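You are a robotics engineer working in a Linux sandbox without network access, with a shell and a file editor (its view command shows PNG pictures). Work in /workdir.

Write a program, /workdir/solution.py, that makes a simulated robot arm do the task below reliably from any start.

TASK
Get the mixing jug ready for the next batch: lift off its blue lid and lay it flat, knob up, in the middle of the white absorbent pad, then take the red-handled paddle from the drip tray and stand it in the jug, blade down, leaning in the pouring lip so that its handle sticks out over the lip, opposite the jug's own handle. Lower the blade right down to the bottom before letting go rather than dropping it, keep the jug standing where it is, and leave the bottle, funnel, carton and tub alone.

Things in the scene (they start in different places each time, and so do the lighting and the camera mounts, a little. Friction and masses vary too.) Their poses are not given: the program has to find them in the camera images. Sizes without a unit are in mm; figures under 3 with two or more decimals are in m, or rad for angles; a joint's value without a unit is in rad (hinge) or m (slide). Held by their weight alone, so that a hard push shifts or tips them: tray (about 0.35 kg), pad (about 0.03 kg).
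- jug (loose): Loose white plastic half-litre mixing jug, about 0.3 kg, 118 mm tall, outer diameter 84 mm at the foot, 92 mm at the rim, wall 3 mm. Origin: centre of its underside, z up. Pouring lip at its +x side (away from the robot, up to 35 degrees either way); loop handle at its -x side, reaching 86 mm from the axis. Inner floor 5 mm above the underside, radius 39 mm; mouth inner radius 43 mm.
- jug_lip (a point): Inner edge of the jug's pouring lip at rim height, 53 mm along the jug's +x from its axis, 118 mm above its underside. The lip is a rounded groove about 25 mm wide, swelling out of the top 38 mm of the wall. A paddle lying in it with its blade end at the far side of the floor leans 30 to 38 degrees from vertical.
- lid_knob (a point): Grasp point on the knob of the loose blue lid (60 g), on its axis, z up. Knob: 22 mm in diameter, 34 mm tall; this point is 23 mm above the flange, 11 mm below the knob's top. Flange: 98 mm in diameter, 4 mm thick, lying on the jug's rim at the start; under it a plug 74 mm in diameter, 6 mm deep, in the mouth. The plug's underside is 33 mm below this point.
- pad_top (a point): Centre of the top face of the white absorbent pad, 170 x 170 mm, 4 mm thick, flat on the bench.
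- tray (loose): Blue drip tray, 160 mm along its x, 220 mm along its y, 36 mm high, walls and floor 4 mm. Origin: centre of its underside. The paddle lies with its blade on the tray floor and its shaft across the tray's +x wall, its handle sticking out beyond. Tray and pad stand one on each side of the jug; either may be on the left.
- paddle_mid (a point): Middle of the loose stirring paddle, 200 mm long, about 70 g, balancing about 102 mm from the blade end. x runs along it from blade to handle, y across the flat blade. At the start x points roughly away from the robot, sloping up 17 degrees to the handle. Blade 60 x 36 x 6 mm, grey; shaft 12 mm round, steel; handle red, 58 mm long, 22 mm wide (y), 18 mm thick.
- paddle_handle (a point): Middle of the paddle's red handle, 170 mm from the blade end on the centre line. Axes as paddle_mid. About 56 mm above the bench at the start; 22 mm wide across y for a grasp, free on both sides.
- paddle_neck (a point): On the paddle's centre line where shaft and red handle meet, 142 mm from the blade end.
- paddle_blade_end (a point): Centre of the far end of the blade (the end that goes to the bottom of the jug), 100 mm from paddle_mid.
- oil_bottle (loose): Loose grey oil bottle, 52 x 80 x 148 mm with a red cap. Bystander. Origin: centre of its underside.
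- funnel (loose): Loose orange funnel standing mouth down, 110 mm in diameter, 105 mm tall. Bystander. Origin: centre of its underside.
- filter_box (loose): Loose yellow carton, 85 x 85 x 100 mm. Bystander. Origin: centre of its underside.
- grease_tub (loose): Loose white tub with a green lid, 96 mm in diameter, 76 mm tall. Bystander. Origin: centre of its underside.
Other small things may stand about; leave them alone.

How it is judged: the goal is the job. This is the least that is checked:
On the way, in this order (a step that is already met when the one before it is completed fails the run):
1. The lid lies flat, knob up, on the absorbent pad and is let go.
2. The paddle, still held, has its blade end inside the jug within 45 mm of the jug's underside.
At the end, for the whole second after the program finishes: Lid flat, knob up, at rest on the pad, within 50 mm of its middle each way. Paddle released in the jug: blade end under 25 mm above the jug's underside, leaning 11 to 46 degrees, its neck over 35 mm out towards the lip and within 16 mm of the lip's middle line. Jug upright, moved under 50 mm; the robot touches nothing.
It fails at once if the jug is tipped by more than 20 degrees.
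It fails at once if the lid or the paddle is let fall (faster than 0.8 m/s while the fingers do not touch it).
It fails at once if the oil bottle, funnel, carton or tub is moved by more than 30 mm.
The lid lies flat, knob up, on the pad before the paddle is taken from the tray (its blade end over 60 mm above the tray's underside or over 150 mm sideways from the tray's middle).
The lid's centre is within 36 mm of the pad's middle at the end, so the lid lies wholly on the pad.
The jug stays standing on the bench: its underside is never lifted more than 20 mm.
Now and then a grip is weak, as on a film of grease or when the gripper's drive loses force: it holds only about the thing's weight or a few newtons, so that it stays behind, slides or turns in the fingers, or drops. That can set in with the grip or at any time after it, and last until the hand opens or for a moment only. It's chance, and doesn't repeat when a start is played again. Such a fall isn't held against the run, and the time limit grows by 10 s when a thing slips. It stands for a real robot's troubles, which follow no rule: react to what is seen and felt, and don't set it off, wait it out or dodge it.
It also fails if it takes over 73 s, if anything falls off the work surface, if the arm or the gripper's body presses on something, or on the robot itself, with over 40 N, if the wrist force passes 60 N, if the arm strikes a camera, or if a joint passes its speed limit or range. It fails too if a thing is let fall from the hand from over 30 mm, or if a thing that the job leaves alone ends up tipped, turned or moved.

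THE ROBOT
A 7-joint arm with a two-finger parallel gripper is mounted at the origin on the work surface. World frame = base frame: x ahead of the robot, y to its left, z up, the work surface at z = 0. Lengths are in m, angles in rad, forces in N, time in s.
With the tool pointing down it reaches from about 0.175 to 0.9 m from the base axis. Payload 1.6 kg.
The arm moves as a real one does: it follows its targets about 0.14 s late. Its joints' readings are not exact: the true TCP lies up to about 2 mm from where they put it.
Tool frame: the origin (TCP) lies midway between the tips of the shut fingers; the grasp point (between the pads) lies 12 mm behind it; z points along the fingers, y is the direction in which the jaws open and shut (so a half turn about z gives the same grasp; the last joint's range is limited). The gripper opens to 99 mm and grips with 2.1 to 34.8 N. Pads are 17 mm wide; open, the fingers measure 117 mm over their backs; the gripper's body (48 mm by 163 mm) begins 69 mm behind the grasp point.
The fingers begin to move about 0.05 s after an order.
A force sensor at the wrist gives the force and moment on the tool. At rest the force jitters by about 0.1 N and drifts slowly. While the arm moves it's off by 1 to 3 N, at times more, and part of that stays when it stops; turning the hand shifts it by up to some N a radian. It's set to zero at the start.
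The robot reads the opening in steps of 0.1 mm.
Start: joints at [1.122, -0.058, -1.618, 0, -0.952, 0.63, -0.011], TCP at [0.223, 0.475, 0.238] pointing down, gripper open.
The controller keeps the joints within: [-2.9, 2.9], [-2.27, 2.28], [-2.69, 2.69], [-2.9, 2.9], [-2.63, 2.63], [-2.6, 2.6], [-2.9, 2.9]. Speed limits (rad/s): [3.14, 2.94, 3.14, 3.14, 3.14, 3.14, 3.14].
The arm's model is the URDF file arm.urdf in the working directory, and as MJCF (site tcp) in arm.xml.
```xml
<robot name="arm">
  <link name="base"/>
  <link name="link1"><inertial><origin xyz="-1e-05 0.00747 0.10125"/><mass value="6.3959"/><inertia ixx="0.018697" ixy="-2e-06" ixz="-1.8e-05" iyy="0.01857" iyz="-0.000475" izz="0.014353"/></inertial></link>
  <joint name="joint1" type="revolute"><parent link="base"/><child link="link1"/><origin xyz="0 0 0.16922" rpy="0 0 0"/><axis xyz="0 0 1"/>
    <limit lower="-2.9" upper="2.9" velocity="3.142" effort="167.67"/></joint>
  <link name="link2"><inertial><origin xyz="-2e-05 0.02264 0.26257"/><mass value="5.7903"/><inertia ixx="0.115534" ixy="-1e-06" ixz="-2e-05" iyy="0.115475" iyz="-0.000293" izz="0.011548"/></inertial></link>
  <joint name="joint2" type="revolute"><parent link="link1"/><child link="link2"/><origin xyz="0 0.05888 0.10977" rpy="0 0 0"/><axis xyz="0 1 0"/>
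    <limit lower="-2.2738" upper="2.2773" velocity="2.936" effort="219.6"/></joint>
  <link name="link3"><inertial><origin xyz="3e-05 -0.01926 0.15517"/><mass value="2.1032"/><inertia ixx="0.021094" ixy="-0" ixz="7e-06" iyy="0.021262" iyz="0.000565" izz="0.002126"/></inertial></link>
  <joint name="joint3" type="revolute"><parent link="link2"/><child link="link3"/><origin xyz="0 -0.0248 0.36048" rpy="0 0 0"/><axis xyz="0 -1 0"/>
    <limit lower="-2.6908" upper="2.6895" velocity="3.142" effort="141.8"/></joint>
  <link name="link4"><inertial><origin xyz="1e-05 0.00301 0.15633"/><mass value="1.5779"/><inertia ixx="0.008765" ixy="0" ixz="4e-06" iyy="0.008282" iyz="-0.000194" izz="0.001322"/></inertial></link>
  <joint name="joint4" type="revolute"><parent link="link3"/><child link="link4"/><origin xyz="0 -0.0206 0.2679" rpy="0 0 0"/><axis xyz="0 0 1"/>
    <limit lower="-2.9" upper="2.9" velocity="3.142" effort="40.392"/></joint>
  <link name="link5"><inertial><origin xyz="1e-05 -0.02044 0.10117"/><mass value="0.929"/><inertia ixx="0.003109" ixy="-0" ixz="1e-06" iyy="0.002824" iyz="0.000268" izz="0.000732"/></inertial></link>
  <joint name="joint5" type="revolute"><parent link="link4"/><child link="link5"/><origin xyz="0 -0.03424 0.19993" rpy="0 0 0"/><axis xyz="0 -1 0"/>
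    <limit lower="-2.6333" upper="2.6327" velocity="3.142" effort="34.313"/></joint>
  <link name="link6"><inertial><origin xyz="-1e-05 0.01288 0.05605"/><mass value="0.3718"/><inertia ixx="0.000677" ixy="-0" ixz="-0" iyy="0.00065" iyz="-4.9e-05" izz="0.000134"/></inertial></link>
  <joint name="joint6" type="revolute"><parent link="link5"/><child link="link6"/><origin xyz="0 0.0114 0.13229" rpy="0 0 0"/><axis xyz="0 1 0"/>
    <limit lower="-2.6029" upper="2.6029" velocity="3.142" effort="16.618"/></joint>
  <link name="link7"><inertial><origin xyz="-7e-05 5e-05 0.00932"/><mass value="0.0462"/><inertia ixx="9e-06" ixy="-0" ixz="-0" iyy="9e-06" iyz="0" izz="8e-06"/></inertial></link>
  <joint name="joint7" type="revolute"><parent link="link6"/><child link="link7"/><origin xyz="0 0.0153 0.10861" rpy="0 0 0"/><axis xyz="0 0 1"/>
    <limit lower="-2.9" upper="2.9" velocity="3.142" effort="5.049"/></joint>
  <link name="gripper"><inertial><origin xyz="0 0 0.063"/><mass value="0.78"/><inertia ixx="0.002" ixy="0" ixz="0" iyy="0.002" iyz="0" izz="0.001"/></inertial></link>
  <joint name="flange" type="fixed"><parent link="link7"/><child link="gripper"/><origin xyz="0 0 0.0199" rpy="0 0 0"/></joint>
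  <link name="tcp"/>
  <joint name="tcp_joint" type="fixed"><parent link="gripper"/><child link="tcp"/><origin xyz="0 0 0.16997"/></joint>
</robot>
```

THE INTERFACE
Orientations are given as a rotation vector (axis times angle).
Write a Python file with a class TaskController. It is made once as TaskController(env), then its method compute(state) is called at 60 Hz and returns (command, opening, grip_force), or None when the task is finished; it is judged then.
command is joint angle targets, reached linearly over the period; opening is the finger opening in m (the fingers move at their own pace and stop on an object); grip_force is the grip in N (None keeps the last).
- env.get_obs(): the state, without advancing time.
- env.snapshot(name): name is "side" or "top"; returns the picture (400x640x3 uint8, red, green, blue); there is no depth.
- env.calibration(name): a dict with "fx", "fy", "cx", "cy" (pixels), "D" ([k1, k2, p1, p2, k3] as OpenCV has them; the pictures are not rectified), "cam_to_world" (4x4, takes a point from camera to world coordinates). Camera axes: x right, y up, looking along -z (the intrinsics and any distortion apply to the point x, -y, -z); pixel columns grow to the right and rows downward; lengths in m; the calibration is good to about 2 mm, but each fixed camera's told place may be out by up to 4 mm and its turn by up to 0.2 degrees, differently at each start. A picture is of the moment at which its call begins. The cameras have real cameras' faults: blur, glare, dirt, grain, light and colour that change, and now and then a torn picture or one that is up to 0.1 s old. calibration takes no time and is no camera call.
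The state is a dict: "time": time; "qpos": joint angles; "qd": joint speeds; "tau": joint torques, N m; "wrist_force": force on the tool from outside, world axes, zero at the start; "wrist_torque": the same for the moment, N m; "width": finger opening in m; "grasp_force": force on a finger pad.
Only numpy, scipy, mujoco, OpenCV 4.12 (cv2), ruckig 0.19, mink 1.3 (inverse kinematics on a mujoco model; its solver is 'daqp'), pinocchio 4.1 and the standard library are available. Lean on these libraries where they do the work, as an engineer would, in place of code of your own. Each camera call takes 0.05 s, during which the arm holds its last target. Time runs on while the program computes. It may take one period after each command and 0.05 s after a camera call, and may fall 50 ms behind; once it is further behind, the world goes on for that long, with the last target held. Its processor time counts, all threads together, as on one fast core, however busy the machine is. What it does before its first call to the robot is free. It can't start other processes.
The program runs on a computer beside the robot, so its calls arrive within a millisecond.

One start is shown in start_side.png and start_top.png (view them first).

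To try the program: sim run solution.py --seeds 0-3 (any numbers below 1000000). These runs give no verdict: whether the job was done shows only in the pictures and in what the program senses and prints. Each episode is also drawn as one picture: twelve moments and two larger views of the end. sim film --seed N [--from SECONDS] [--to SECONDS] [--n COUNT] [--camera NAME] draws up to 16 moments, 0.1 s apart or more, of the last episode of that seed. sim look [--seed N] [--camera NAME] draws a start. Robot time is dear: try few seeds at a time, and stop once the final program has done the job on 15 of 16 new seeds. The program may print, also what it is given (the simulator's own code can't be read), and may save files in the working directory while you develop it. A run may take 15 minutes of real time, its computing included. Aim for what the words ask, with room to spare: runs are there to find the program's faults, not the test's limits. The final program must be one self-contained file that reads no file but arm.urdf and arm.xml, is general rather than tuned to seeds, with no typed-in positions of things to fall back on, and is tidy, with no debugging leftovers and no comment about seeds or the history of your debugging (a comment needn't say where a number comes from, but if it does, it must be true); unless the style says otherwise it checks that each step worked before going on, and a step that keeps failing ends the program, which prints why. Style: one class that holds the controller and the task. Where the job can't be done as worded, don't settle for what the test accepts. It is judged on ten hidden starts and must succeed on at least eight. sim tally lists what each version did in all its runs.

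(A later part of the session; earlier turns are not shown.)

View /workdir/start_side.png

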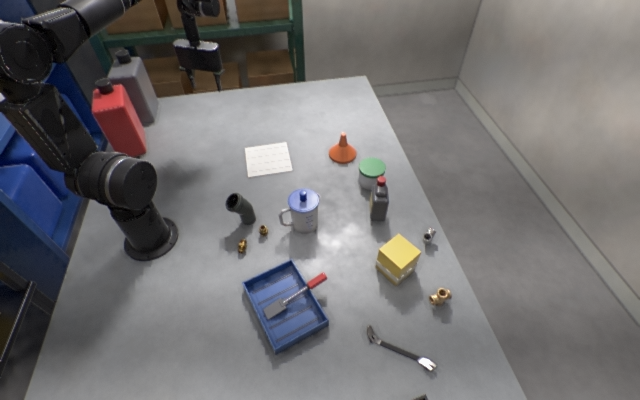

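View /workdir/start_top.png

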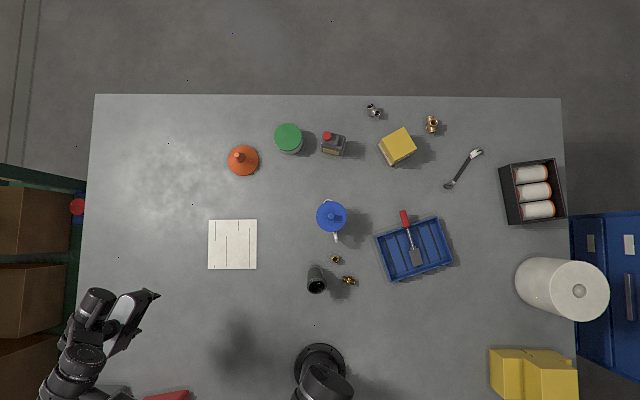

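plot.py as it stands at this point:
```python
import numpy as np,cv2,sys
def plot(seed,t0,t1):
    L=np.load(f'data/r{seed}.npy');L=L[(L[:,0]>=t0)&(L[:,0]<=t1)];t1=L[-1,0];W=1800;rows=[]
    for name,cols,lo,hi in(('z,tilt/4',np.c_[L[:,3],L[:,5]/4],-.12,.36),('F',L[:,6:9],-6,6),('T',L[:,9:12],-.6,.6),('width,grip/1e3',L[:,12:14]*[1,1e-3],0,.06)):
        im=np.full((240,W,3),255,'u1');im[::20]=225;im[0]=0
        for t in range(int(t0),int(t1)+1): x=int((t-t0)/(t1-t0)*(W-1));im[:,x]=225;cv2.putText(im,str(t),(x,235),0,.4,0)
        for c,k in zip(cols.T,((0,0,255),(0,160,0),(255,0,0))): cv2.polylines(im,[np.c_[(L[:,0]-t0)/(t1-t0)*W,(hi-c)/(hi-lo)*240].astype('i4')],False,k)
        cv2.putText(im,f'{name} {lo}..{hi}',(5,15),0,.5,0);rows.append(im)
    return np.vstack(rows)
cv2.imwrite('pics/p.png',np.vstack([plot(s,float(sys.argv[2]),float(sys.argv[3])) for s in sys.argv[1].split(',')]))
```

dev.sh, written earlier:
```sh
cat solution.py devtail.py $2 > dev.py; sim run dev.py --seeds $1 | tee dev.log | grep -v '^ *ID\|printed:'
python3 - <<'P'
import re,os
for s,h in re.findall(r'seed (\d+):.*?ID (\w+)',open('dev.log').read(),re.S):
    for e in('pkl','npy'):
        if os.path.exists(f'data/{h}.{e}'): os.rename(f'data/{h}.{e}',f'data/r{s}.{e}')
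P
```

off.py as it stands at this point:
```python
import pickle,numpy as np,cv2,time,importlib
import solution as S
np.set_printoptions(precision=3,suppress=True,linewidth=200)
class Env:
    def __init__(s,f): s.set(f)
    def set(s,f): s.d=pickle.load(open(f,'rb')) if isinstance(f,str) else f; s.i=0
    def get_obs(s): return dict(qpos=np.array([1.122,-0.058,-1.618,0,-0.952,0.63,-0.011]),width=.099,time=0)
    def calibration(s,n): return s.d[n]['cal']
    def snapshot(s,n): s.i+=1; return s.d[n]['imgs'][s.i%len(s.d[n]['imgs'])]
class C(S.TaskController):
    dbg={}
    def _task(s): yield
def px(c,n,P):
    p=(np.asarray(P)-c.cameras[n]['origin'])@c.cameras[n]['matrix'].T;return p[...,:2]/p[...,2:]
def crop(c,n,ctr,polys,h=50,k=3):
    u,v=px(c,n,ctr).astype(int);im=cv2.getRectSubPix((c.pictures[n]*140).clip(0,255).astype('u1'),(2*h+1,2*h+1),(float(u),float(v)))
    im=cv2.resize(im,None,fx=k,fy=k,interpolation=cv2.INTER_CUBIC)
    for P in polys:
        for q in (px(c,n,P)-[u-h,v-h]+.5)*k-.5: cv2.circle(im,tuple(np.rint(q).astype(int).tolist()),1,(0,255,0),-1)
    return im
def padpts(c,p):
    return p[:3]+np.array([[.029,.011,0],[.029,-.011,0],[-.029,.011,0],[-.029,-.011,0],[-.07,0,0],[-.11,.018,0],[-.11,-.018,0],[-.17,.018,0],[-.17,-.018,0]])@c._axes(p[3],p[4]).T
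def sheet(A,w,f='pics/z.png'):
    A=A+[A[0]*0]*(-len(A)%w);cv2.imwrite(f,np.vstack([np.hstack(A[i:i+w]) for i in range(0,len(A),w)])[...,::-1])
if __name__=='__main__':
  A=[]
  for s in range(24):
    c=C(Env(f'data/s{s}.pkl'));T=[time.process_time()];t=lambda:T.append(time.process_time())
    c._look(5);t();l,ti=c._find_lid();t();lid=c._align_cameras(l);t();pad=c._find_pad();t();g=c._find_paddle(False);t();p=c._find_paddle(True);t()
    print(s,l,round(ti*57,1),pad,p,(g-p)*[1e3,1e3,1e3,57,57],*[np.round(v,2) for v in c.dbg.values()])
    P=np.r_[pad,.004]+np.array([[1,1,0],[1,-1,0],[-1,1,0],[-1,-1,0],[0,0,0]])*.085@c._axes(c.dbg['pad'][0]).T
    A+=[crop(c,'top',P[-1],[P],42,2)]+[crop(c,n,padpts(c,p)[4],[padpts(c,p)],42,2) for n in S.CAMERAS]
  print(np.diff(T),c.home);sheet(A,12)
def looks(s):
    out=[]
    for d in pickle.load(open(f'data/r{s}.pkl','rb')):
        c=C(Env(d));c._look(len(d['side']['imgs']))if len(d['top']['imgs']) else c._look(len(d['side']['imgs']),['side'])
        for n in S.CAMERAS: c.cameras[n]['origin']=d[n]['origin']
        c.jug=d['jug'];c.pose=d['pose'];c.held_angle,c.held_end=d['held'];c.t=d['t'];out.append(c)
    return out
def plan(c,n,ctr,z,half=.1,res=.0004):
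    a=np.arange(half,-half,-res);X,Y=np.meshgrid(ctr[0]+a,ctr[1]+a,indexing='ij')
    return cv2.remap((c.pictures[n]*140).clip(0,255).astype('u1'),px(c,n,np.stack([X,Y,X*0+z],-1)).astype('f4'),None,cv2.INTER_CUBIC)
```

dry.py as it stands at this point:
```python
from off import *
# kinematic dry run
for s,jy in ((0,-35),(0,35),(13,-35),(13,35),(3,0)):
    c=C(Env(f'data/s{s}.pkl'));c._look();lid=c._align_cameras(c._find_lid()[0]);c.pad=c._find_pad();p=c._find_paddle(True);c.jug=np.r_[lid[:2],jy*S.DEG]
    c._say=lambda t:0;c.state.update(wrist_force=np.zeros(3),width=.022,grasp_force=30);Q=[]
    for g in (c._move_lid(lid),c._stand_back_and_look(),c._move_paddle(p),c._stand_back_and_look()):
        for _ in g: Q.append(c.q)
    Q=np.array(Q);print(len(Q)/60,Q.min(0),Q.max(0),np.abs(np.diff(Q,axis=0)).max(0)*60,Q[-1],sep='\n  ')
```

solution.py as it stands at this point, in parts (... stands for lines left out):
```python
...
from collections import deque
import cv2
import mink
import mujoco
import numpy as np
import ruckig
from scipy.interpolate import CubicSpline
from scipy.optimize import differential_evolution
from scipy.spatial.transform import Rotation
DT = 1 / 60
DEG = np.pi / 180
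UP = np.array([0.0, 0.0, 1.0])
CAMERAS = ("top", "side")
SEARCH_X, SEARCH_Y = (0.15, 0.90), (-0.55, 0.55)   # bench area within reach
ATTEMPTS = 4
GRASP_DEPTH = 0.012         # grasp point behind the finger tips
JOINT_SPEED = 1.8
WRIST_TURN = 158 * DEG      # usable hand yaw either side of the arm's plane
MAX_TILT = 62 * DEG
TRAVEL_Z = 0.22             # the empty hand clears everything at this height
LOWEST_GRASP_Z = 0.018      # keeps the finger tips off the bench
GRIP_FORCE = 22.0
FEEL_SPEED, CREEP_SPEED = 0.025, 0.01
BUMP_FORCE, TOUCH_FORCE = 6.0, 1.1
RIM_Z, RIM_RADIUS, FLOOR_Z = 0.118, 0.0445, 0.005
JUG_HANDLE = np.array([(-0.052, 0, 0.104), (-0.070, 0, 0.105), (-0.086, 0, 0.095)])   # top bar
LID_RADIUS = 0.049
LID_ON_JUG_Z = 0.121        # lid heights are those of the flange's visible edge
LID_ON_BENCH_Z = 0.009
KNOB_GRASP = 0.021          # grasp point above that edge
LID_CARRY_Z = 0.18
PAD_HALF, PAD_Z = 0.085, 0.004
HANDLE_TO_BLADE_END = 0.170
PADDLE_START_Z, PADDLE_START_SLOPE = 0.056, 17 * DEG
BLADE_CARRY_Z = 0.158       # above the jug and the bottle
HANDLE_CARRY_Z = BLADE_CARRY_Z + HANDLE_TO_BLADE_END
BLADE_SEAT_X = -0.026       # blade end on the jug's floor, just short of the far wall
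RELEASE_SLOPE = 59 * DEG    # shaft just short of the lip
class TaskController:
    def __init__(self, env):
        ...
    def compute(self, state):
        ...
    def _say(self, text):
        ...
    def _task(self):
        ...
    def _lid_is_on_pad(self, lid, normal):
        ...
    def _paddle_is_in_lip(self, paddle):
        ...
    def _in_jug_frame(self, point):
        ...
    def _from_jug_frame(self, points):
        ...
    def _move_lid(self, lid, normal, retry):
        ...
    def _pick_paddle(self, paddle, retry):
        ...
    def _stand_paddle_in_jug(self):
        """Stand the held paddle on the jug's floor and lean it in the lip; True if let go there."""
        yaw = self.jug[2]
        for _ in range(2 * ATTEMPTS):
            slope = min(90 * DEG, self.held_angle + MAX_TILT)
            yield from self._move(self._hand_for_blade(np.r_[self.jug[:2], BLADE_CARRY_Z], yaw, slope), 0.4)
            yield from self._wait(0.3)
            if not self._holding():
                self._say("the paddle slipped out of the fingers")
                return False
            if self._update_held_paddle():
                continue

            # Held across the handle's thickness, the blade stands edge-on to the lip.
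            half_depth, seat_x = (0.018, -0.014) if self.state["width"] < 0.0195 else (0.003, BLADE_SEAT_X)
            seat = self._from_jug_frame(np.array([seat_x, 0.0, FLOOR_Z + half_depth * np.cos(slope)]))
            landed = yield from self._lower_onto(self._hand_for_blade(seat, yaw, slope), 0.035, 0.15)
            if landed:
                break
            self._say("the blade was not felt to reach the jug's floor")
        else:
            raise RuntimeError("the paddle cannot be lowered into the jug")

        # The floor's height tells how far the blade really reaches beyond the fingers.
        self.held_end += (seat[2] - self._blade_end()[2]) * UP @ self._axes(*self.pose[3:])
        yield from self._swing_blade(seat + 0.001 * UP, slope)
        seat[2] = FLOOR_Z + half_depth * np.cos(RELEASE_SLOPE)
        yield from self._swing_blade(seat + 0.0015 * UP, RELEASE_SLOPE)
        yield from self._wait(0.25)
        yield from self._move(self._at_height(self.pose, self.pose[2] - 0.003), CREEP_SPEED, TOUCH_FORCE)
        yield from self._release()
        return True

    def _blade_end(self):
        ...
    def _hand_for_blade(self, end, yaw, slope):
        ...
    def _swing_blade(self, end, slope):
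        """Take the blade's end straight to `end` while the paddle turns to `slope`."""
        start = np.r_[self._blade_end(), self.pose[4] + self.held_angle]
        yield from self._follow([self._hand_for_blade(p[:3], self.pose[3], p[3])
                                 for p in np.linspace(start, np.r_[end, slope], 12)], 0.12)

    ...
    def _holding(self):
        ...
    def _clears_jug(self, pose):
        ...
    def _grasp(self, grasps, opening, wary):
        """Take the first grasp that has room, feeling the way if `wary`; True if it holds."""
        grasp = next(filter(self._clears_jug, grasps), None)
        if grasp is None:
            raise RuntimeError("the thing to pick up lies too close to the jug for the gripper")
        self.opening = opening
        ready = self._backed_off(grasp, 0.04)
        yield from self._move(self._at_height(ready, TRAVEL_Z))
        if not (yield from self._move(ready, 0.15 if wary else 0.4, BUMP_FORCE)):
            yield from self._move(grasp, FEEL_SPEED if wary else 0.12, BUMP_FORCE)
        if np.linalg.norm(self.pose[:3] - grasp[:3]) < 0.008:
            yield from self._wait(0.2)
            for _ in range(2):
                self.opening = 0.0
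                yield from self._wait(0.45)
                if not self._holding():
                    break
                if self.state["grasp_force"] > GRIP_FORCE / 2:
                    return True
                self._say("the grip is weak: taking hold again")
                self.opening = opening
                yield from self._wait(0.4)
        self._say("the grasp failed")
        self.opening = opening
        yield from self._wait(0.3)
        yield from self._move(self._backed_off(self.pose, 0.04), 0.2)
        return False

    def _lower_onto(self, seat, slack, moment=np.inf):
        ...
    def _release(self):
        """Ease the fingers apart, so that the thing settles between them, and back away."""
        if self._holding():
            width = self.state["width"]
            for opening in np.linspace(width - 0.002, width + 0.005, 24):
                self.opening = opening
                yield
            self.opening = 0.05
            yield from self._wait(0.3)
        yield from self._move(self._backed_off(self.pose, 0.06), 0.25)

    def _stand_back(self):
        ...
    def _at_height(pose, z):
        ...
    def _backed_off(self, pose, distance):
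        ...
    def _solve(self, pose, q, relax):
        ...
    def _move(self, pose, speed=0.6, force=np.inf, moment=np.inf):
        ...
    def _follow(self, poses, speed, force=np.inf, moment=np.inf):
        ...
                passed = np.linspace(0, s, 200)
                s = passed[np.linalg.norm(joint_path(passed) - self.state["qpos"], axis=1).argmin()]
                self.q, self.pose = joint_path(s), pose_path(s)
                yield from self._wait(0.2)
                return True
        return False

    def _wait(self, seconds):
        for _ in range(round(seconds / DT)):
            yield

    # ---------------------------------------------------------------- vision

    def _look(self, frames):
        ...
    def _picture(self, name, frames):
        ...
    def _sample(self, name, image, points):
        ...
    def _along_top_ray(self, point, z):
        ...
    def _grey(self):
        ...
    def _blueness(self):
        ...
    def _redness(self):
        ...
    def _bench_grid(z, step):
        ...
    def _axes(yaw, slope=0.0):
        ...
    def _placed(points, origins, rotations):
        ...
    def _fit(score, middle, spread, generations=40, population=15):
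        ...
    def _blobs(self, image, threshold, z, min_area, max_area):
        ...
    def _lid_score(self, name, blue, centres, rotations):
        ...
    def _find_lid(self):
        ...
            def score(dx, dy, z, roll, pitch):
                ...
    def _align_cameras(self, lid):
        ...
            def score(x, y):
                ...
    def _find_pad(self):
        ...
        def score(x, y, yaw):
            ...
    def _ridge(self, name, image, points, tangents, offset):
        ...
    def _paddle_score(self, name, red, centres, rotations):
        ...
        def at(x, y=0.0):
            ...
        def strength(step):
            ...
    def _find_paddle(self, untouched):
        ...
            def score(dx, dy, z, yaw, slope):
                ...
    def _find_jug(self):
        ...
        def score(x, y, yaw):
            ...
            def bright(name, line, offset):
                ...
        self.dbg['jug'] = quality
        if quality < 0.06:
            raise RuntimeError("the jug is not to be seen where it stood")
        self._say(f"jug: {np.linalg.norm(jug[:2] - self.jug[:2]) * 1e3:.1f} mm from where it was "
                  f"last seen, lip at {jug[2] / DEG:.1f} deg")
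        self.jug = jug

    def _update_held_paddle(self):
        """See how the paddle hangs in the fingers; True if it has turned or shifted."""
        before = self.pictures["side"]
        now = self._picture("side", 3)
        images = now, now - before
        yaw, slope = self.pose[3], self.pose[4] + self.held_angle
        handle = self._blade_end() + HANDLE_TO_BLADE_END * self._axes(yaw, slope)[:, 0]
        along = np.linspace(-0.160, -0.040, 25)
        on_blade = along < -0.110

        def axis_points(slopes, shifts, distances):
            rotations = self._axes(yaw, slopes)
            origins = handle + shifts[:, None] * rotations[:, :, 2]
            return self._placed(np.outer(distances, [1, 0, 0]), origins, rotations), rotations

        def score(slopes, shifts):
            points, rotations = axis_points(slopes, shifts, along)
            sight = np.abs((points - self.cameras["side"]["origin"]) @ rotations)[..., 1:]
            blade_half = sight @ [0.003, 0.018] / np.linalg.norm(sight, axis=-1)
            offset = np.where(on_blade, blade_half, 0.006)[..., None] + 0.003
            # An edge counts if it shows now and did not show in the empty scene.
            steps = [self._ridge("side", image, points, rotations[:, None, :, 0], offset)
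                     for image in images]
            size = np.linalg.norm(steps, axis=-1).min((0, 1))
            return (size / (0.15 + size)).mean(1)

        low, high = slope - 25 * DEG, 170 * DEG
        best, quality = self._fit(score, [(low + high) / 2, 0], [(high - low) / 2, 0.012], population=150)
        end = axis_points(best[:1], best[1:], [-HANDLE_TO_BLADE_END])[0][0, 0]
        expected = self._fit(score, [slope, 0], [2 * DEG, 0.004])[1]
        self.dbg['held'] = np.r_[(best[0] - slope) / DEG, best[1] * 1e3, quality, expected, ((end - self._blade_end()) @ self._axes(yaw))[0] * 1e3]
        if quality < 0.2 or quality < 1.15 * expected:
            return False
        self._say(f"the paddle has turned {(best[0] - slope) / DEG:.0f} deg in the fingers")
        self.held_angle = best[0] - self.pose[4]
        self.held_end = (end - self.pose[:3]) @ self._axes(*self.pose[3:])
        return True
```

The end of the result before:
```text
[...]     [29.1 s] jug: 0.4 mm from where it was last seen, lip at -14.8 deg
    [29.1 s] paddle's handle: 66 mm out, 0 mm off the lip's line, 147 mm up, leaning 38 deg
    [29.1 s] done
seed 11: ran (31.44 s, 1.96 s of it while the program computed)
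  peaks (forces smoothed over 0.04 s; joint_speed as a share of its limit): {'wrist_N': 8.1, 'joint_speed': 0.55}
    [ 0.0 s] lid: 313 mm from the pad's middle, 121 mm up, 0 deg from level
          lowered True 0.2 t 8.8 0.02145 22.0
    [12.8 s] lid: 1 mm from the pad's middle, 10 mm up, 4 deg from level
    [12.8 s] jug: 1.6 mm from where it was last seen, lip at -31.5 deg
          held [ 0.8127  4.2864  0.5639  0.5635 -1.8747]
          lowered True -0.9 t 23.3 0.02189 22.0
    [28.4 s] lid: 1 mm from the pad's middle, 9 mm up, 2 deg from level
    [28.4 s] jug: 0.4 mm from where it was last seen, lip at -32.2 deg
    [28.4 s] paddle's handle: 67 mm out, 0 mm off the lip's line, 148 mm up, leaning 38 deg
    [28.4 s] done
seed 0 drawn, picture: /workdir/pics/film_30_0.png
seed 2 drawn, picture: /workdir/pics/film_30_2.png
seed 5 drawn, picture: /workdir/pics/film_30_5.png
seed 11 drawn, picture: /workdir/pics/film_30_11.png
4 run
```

```bash
cd /workdir; python3 plot.py 0,2 16 28; python3 - <<'E'
s=open('off.py').read();i=s.index('def looks');j=s.index('def plan')
s=s[:i]+'''def looks(s):
    out=[];bg=None
    for d in pickle.load(open(f'data/r{s}.pkl','rb')):
        c=C(Env(d));c.kind=d['kind']
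        for n in S.CAMERAS: c.cameras[n]['origin']=d[n]['origin']
        if c.kind=='look': c._look(5);bg=c.pictures
        else: c.pictures=dict(bg);c.now=c._picture('side',3)
        c.jug=d['jug'];c.pose=d['pose'];c.held_angle,c.held_end=d['held'];c.t=d['t'];out.append(c)
    return out
'''+s[j:];open('off.py','w').write(s)
E
cat > held.py <<'E'
from off import *
import sys
A=[]
for s in sys.argv[1].split(','):
  for c in looks(s):
    if c.kind!='held': continue
    sl=c.pose[4]+c.held_angle;P=padpts(c,np.r_[c._blade_end()+.17*c._axes(c.pose[3],sl)[:,0],c.pose[3],sl])
    c.pictures['side']=c.now;A.append(crop(c,'side',P[4],[P],50,4))
sheet(A,4)
E
python3 held.py 0,2,5,11
```

View /workdir/pics/p.png

View /workdir/pics/z.png

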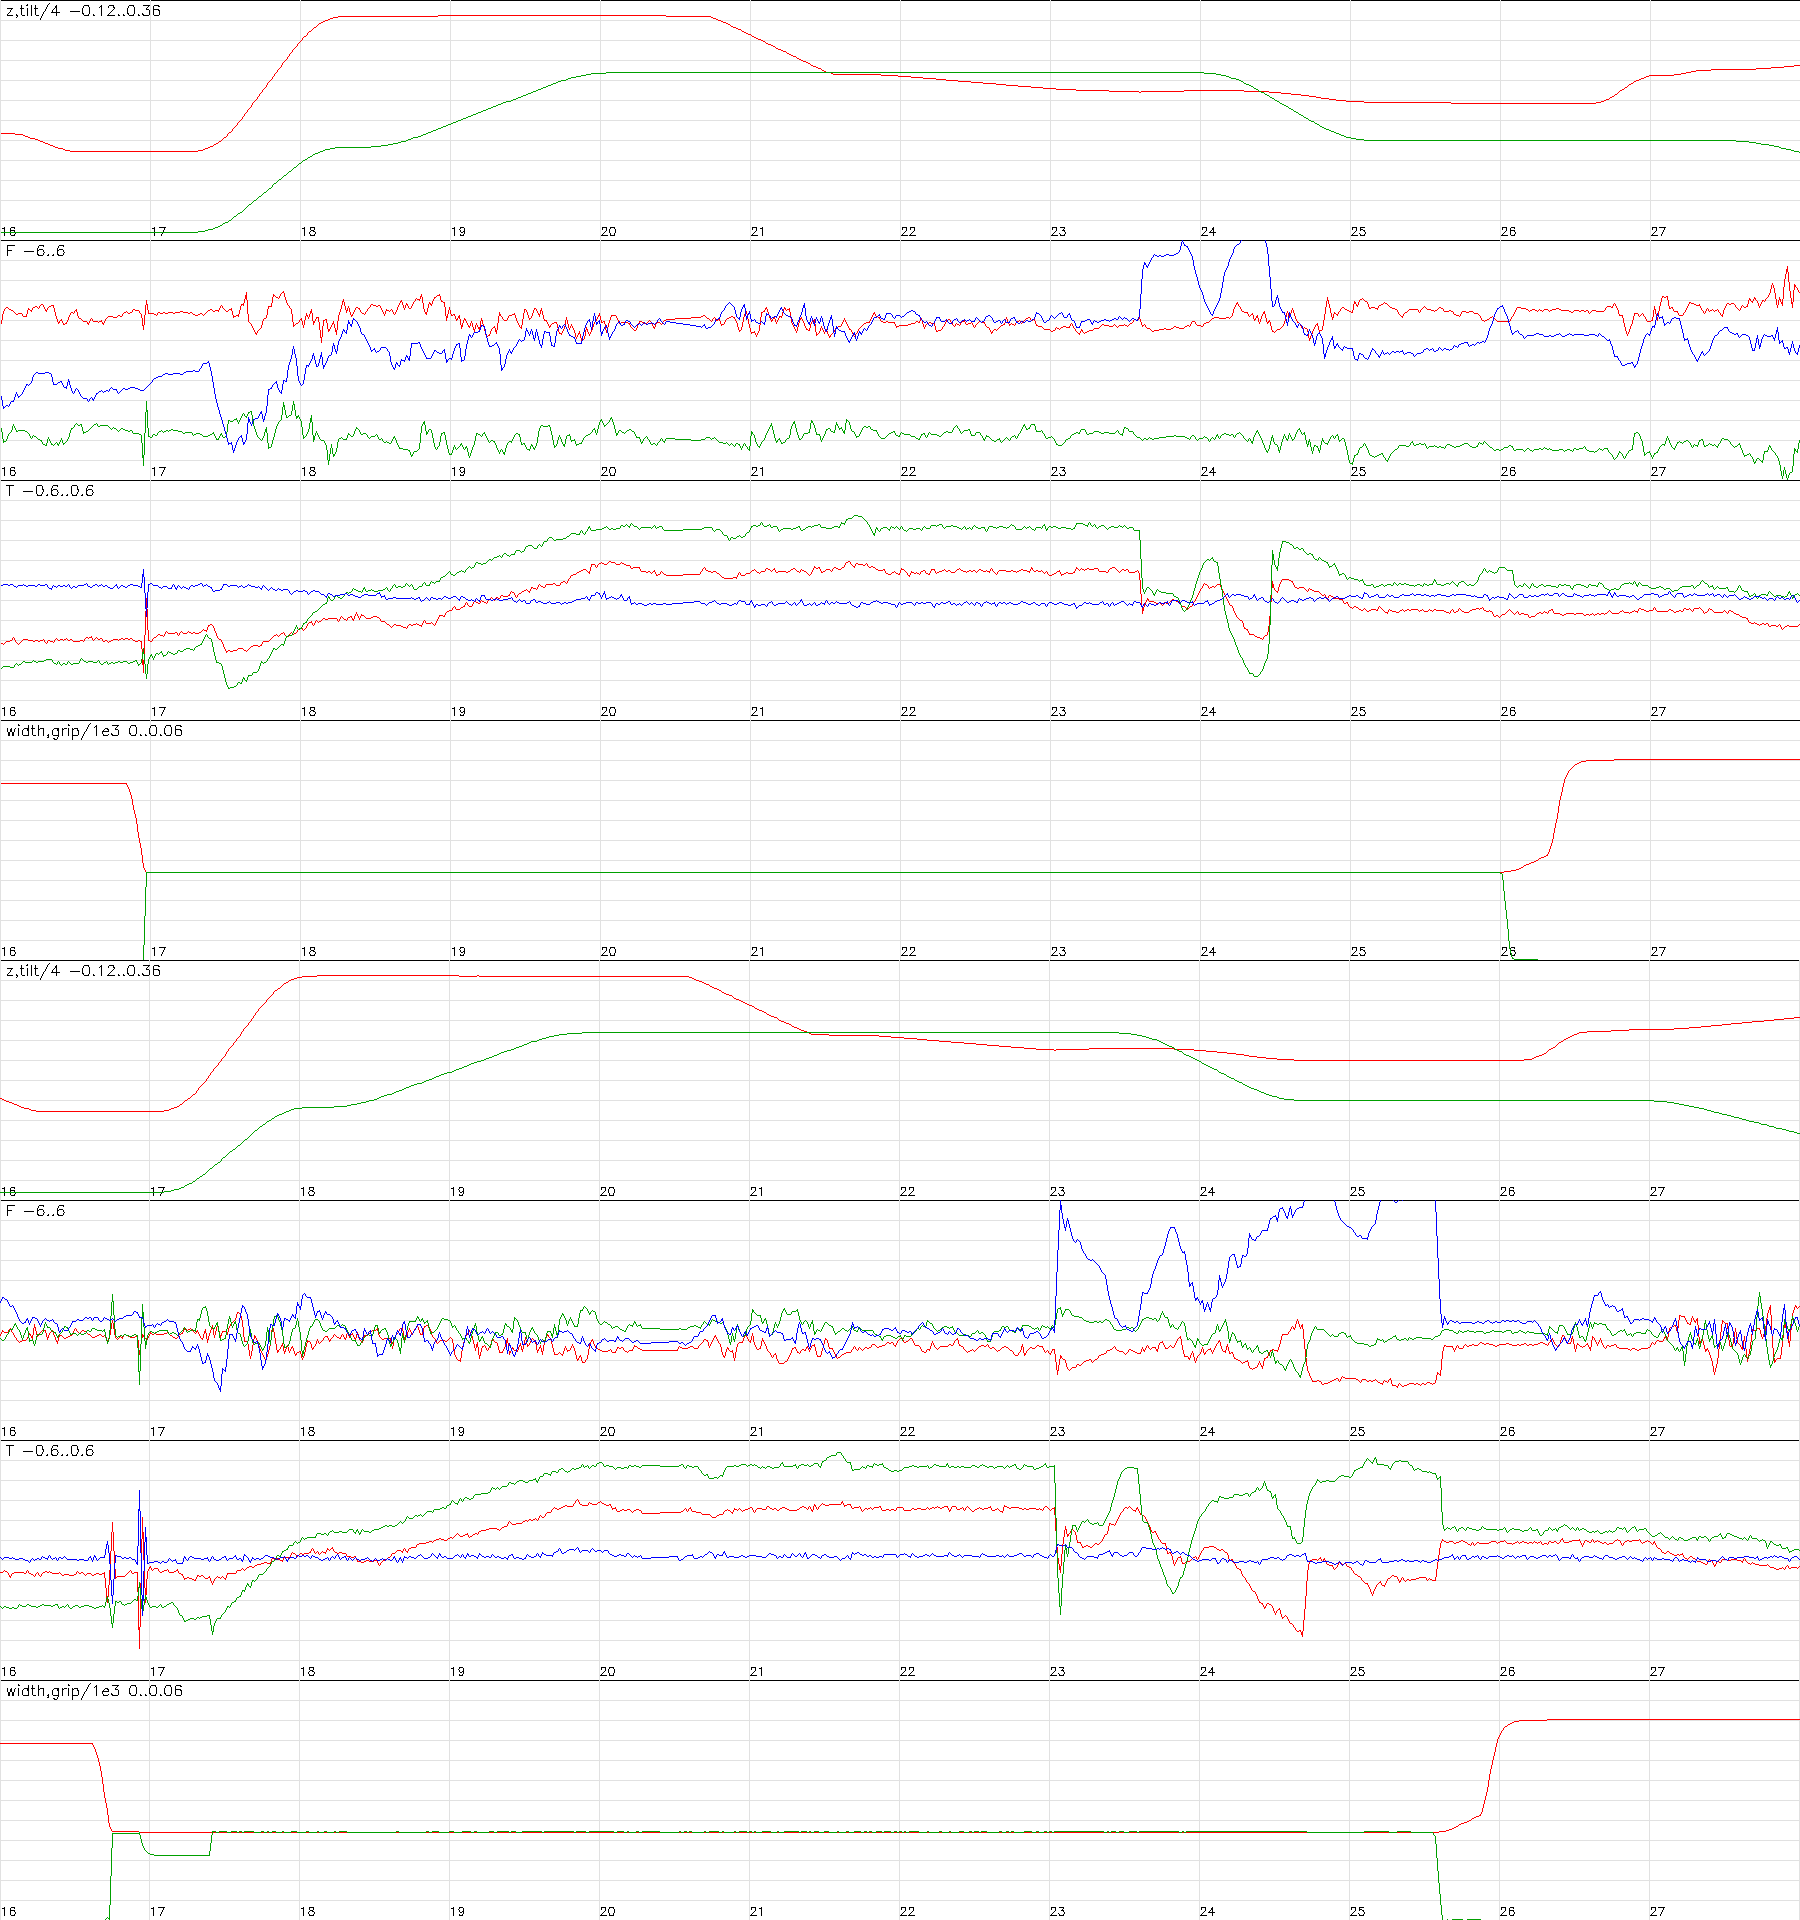

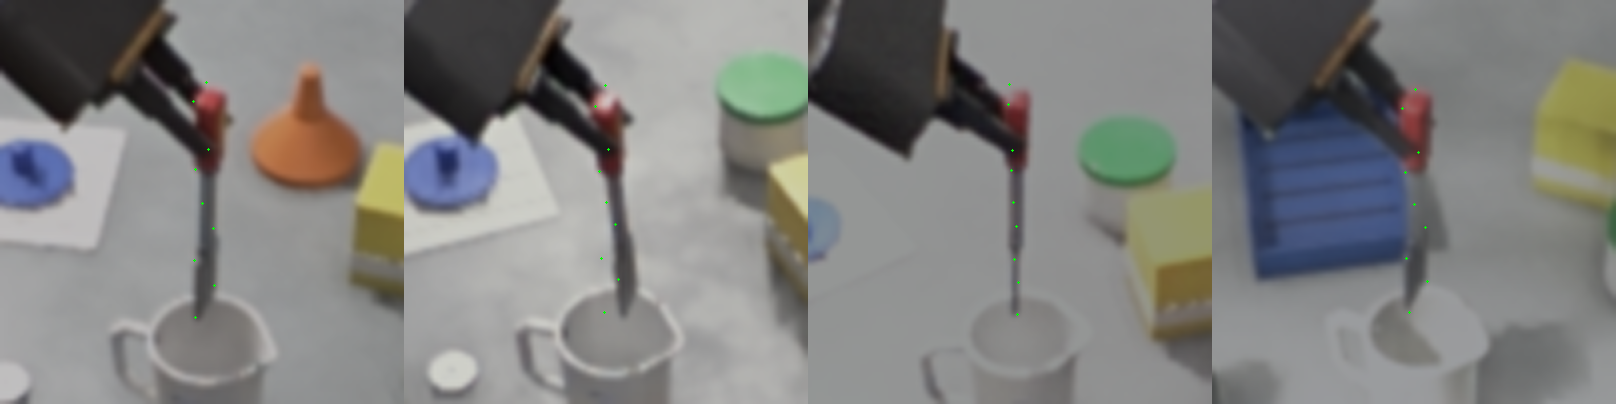

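```bash
cd /workdir; cat > ed.py <<'E'
s=open('solution.py').read()
def between(a,b,t):
    global s
    i=s.index(a);j=s.index(b,i) if b else len(s);s=s[:i]+t+s[j:];open('solution.py','w').write(s)
def rep(a,b):
    global s
    assert a in s,a;s=s.replace(a,b);open('solution.py','w').write(s)
E
python3 - <<'E'
from ed import *
between("    def _update_held_paddle",None,'''    def _update_held_paddle(self):
        """See how the paddle hangs in the fingers; True if it has turned markedly."""
        now = self._picture("side", 3)
        images = now, now - self.pictures["side"]
        yaw, slope = self.pose[3], self.pose[4] + self.held_angle
        handle = self._blade_end() + HANDLE_TO_BLADE_END * self._axes(yaw, slope)[:, 0]
        along = np.linspace(-0.160, -0.040, 25)

        def contrast(slopes, shifts):
            """Contrast along shaft and blade that shows now and did not in the earlier picture."""
            rotations = self._axes(yaw, slopes)
            origins = handle + shifts[:, None] * rotations[:, :, 2]
            points = self._placed(np.outer(along, [1, 0, 0]), origins, rotations)
            sight = np.abs((points - self.cameras["side"]["origin"]) @ rotations)[..., 1:]
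            blade_half = sight @ [0.003, 0.018] / np.linalg.norm(sight, axis=-1)
            offset = np.where(along < -0.110, blade_half, 0.006)[..., None] + 0.002
            steps = [self._ridge("side", image, points, rotations[:, None, :, 0], offset)
                     for image in images]
            return np.linalg.norm(steps, axis=-1).min((0, 1))

        low, high = slope - 25 * DEG, 170 * DEG
        rough, quality = self._fit(lambda *p: np.tanh(contrast(*p) / 0.3).mean(1),
                                   [(low + high) / 2, 0], [(high - low) / 2, 0.012], population=150)
        self.dbg['held'] = quality
        if quality < 0.2:
            self._say("the held paddle does not show clearly: going by feel")
            return False
        (seen, shift), _ = self._fit(lambda a, b: contrast(a, b).mean(1) * (1 - (b / 0.025) ** 2),
                                     [rough[0], 0], [5 * DEG, 0.012])
        end = handle + self._axes(yaw, seen) @ [-HANDLE_TO_BLADE_END, 0, shift]
        self.dbg['held'] = np.r_[(seen - slope) / DEG, shift * 1e3, quality, ((end - self._blade_end()) @ self._axes(yaw))[0] * 1e3]
        self.held_angle = seen - self.pose[4]
        self.held_end = (end - self.pose[:3]) @ self._axes(*self.pose[3:])
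        if abs(seen - slope) < 4 * DEG:
            return False
        self._say(f"the paddle has turned {(seen - slope) / DEG:.0f} deg in the fingers")
        return True
''')
rep("seat + 0.001 * UP","seat + 0.0025 * UP");rep("seat + 0.0015 * UP","seat + 0.002 * UP");rep("self.pose[2] - 0.003), CREEP","self.pose[2] - 0.004), CREEP")
rep("np.r_[end, slope], 12)], 0.12)","np.r_[end, slope], 12)], 0.08)")
rep('''                self.opening = 0.0
                yield from self._wait(0.45)
''','''                yield from self._ease_fingers(0.016, 0.4)
                self.opening = 0.0
                yield from self._wait(0.25)
''')
between("            width = self.state[\"width\"]\n","            self.opening = 0.05",'''            yield from self._ease_fingers(self.state["width"] + 0.005, 0.4)
''')
rep("    def _wait(",'''    def _ease_fingers(self, opening, seconds):
        for value in np.linspace(self.state["width"] - 0.001, opening, round(seconds / DT)):
            self.opening = value
            yield

    def _wait(''')
E
python3 - <<'E'
from off import *
for s in (0,2,5,11):
  for c in looks(s):
    if c.kind=='held': c._update_held_paddle();print(s,c.dbg['held'])
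E
cat > faults.py <<'E'

# development only: let go or loosen once, a given time into the n-th grip
import json
_Dev=TaskController
class TaskController(_Dev):
    n=0; was=False; t0=0; done=False
    def fault(s,st,r):
        if not hasattr(s,'plan'):
            s.plan=json.load(open('plan.json')).get(s.id); print('      plan',s.plan)
        if not s.plan: return r
        shut=r[1]==0
        if shut and not s.was: s.n+=1; s.t0=st['time']
        s.was=shut
        k,kind,a,b=s.plan
        if shut and s.n==k and a<st['time']-s.t0<b:
            return (r[0],0.025,r[2]) if kind=='drop' else (r[0],0,2.1)
        return r
E
cat > mkplan.py <<'E'
import pickle,hashlib,json,sys,numpy as np
P=eval(sys.argv[1])
json.dump({hashlib.md5(np.asarray(pickle.load(open(f'data/s{s}.pkl','rb'))['top']['cal']['cam_to_world']).tobytes()).hexdigest()[:6]:v for s,v in P.items()},open('plan.json','w'))
E
bash dev.sh 3,4,6,7,8,9
```

```text
0 [-1.607 -5.062  0.988  0.293]
2 [ 3.531 -3.294  0.998 13.758]
5 [-2.505 -4.969  0.945 -2.465]
11 [-0.317  2.021  0.551 -2.962]
seed 3: ran (32.72 s, 1.93 s of it while the program computed)
  peaks (forces smoothed over 0.04 s; joint_speed as a share of its limit): {'wrist_N': 3.25, 'joint_speed': 0.57}
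    [ 0.0 s] lid: 303 mm from the pad's middle, 121 mm up, 0 deg from level
          lowered True 0.1 t 9.0 0.02156 19.7
    [12.0 s] lid: 3 mm from the pad's middle, 9 mm up, 2 deg from level
    [12.0 s] jug: 1.2 mm from where it was last seen, lip at 4.2 deg
          held [-0.6466 -1.8575  0.997  -0.061 ]
          lowered True 1.9 t 23.5 0.02189 21.9
    [29.8 s] lid: 2 mm from the pad's middle, 9 mm up, 3 deg from level
    [29.8 s] jug: 0.2 mm from where it was last seen, lip at 4.5 deg
    [29.8 s] paddle's handle: 64 mm out, -1 mm off the lip's line, 143 mm up, leaning 40 deg
    [29.8 s] done
seed 4: ran (32.36 s, 2.06 s of it while the program computed)
  peaks (forces smoothed over 0.04 s; joint_speed as a share of its limit): {'wrist_N': 8.62, 'joint_speed': 0.5}
    [ 0.0 s] lid: 316 mm from the pad's middle, 121 mm up, 0 deg from level
          lowered True -0.1 t 9.1 0.02145 22.0
    [13.0 s] lid: 1 mm from the pad's middle, 9 mm up, 6 deg from level
    [13.0 s] jug: 2.2 mm from where it was last seen, lip at -28.9 deg
          held [-1.5007 -2.2579  0.7438 -2.1951]
          lowered True -0.1 t 23.7 0.02189 22.0
    [29.4 s] lid: 1 mm from the pad's middle, 9 mm up, 6 deg from level
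    [29.4 s] jug: 0.2 mm from where it was last seen, lip at -29.4 deg
    [29.4 s] paddle's handle: 66 mm out, 2 mm off the lip's line, 145 mm up, leaning 39 deg
    [29.4 s] done
seed 6: ran (33.84 s, 1.89 s of it while the program computed)
  peaks (forces smoothed over 0.04 s; joint_speed as a share of its limit): {'wrist_N': 8.38, 'joint_speed': 0.44}
    [ 0.0 s] lid: 304 mm from the pad's middle, 121 mm up, 0 deg from level
          lowered True 0.1 t 9.0 0.02145 22.0
    [12.0 s] lid: 1 mm from the pad's middle, 13 mm up, 0 deg from level
    [12.0 s] jug: 1.3 mm from where it was last seen, lip at -8.6 deg
          held [-1.7631 -4.851   0.958  -0.3818]
          lowered True 1.5 t 24.6 0.02189 22.0
    [30.9 s] lid: 1 mm from the pad's middle, 13 mm up, 1 deg from level
    [30.9 s] jug: 0.1 mm from where it was last seen, lip at -8.5 deg
    [30.9 s] paddle's handle: 66 mm out, 2 mm off the lip's line, 144 mm up, leaning 39 deg
    [30.9 s] done
seed 7: ran (41.51 s, 2.17 s of it while the program computed)
  peaks (forces smoothed over 0.04 s; joint_speed as a share of its limit): {'wrist_N': 8.71, 'joint_speed': 0.57}
    [ 0.0 s] lid: 360 mm from the pad's middle, 121 mm up, 0 deg from level
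    [ 4.0 s] the grip is weak: taking hold again
    [ 5.0 s] the grip is weak: taking hold again
    [ 5.4 s] the grasp failed
    [ 8.1 s] lid: 359 mm from the pad's middle, 122 mm up, 2 deg from level
          lowered True 0.3 t 18.3 0.02145 22.0
    [22.3 s] lid: 1 mm from the pad's middle, 11 mm up, 1 deg from level
    [22.3 s] jug: 0.6 mm from where it was last seen, lip at -19.2 deg
          held [-2.836  -4.72    0.9466 -3.697 ]
          lowered True 0.7 t 32.9 0.02189 21.9
    [38.5 s] lid: 1 mm from the pad's middle, 11 mm up, 1 deg from level
    [38.5 s] jug: 0.6 mm from where it was last seen, lip at -19.6 deg
    [38.5 s] paddle's handle: 66 mm out, 2 mm off the lip's line, 142 mm up, leaning 39 deg
    [38.5 s] done
seed 8: ran (32.47 s, 2.12 s of it while the program computed)
  peaks (forces smoothed over 0.04 s; joint_speed as a share of its limit): {'wrist_N': 3.66, 'joint_speed': 0.55}
    [ 0.0 s] lid: 269 mm from the pad's middle, 121 mm up, 0 deg from level
          lowered True -0.1 t 8.9 0.02156 15.7
    [11.9 s] lid: 4 mm from the pad's middle, 11 mm up, 1 deg from level
    [11.9 s] jug: 1.7 mm from where it was last seen, lip at 20.0 deg
          held [-0.8639 -2.2358  0.5768 -0.3275]
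          lowered True 0.7 t 23.7 0.022000000000000002 21.7
    [29.4 s] lid: 3 mm from the pad's middle, 10 mm up, 0 deg from level
    [29.4 s] jug: 0.2 mm from where it was last seen, lip at 19.9 deg
    [29.4 s] paddle's handle: 64 mm out, -5 mm off the lip's line, 150 mm up, leaning 39 deg
    [29.4 s] done
seed 9: ran (32.62 s, 2.13 s of it while the program computed)
  peaks (forces smoothed over 0.04 s; joint_speed as a share of its limit): {'wrist_N': 8.57, 'joint_speed': 0.55}
    [ 0.0 s] lid: 353 mm from the pad's middle, 121 mm up, 0 deg from level
          lowered True -0.1 t 9.2 0.02145 22.0
    [12.2 s] lid: 1 mm from the pad's middle, 13 mm up, 1 deg from level
    [12.2 s] jug: 1.5 mm from where it was last seen, lip at 18.4 deg
          held [-0.9148 -5.9344  0.9355  3.2194]
          lowered True 1.1 t 23.9 0.022000000000000002 21.7
    [29.6 s] lid: 1 mm from the pad's middle, 14 mm up, 1 deg from level
    [29.6 s] jug: 0.5 mm from where it was last seen, lip at 17.1 deg
    [29.6 s] paddle's handle: 64 mm out, 2 mm off the lip's line, 148 mm up, leaning 35 deg
    [29.6 s] done
seed 3 drawn, picture: /workdir/pics/film_36_3.png
seed 4 drawn, picture: /workdir/pics/film_36_4.png
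seed 6 drawn, picture: /workdir/pics/film_36_6.png
seed 7 drawn, picture: /workdir/pics/film_36_7.png
seed 8 drawn, picture: /workdir/pics/film_36_8.png
seed 9 drawn, picture: /workdir/pics/film_36_9.png
6 run
```

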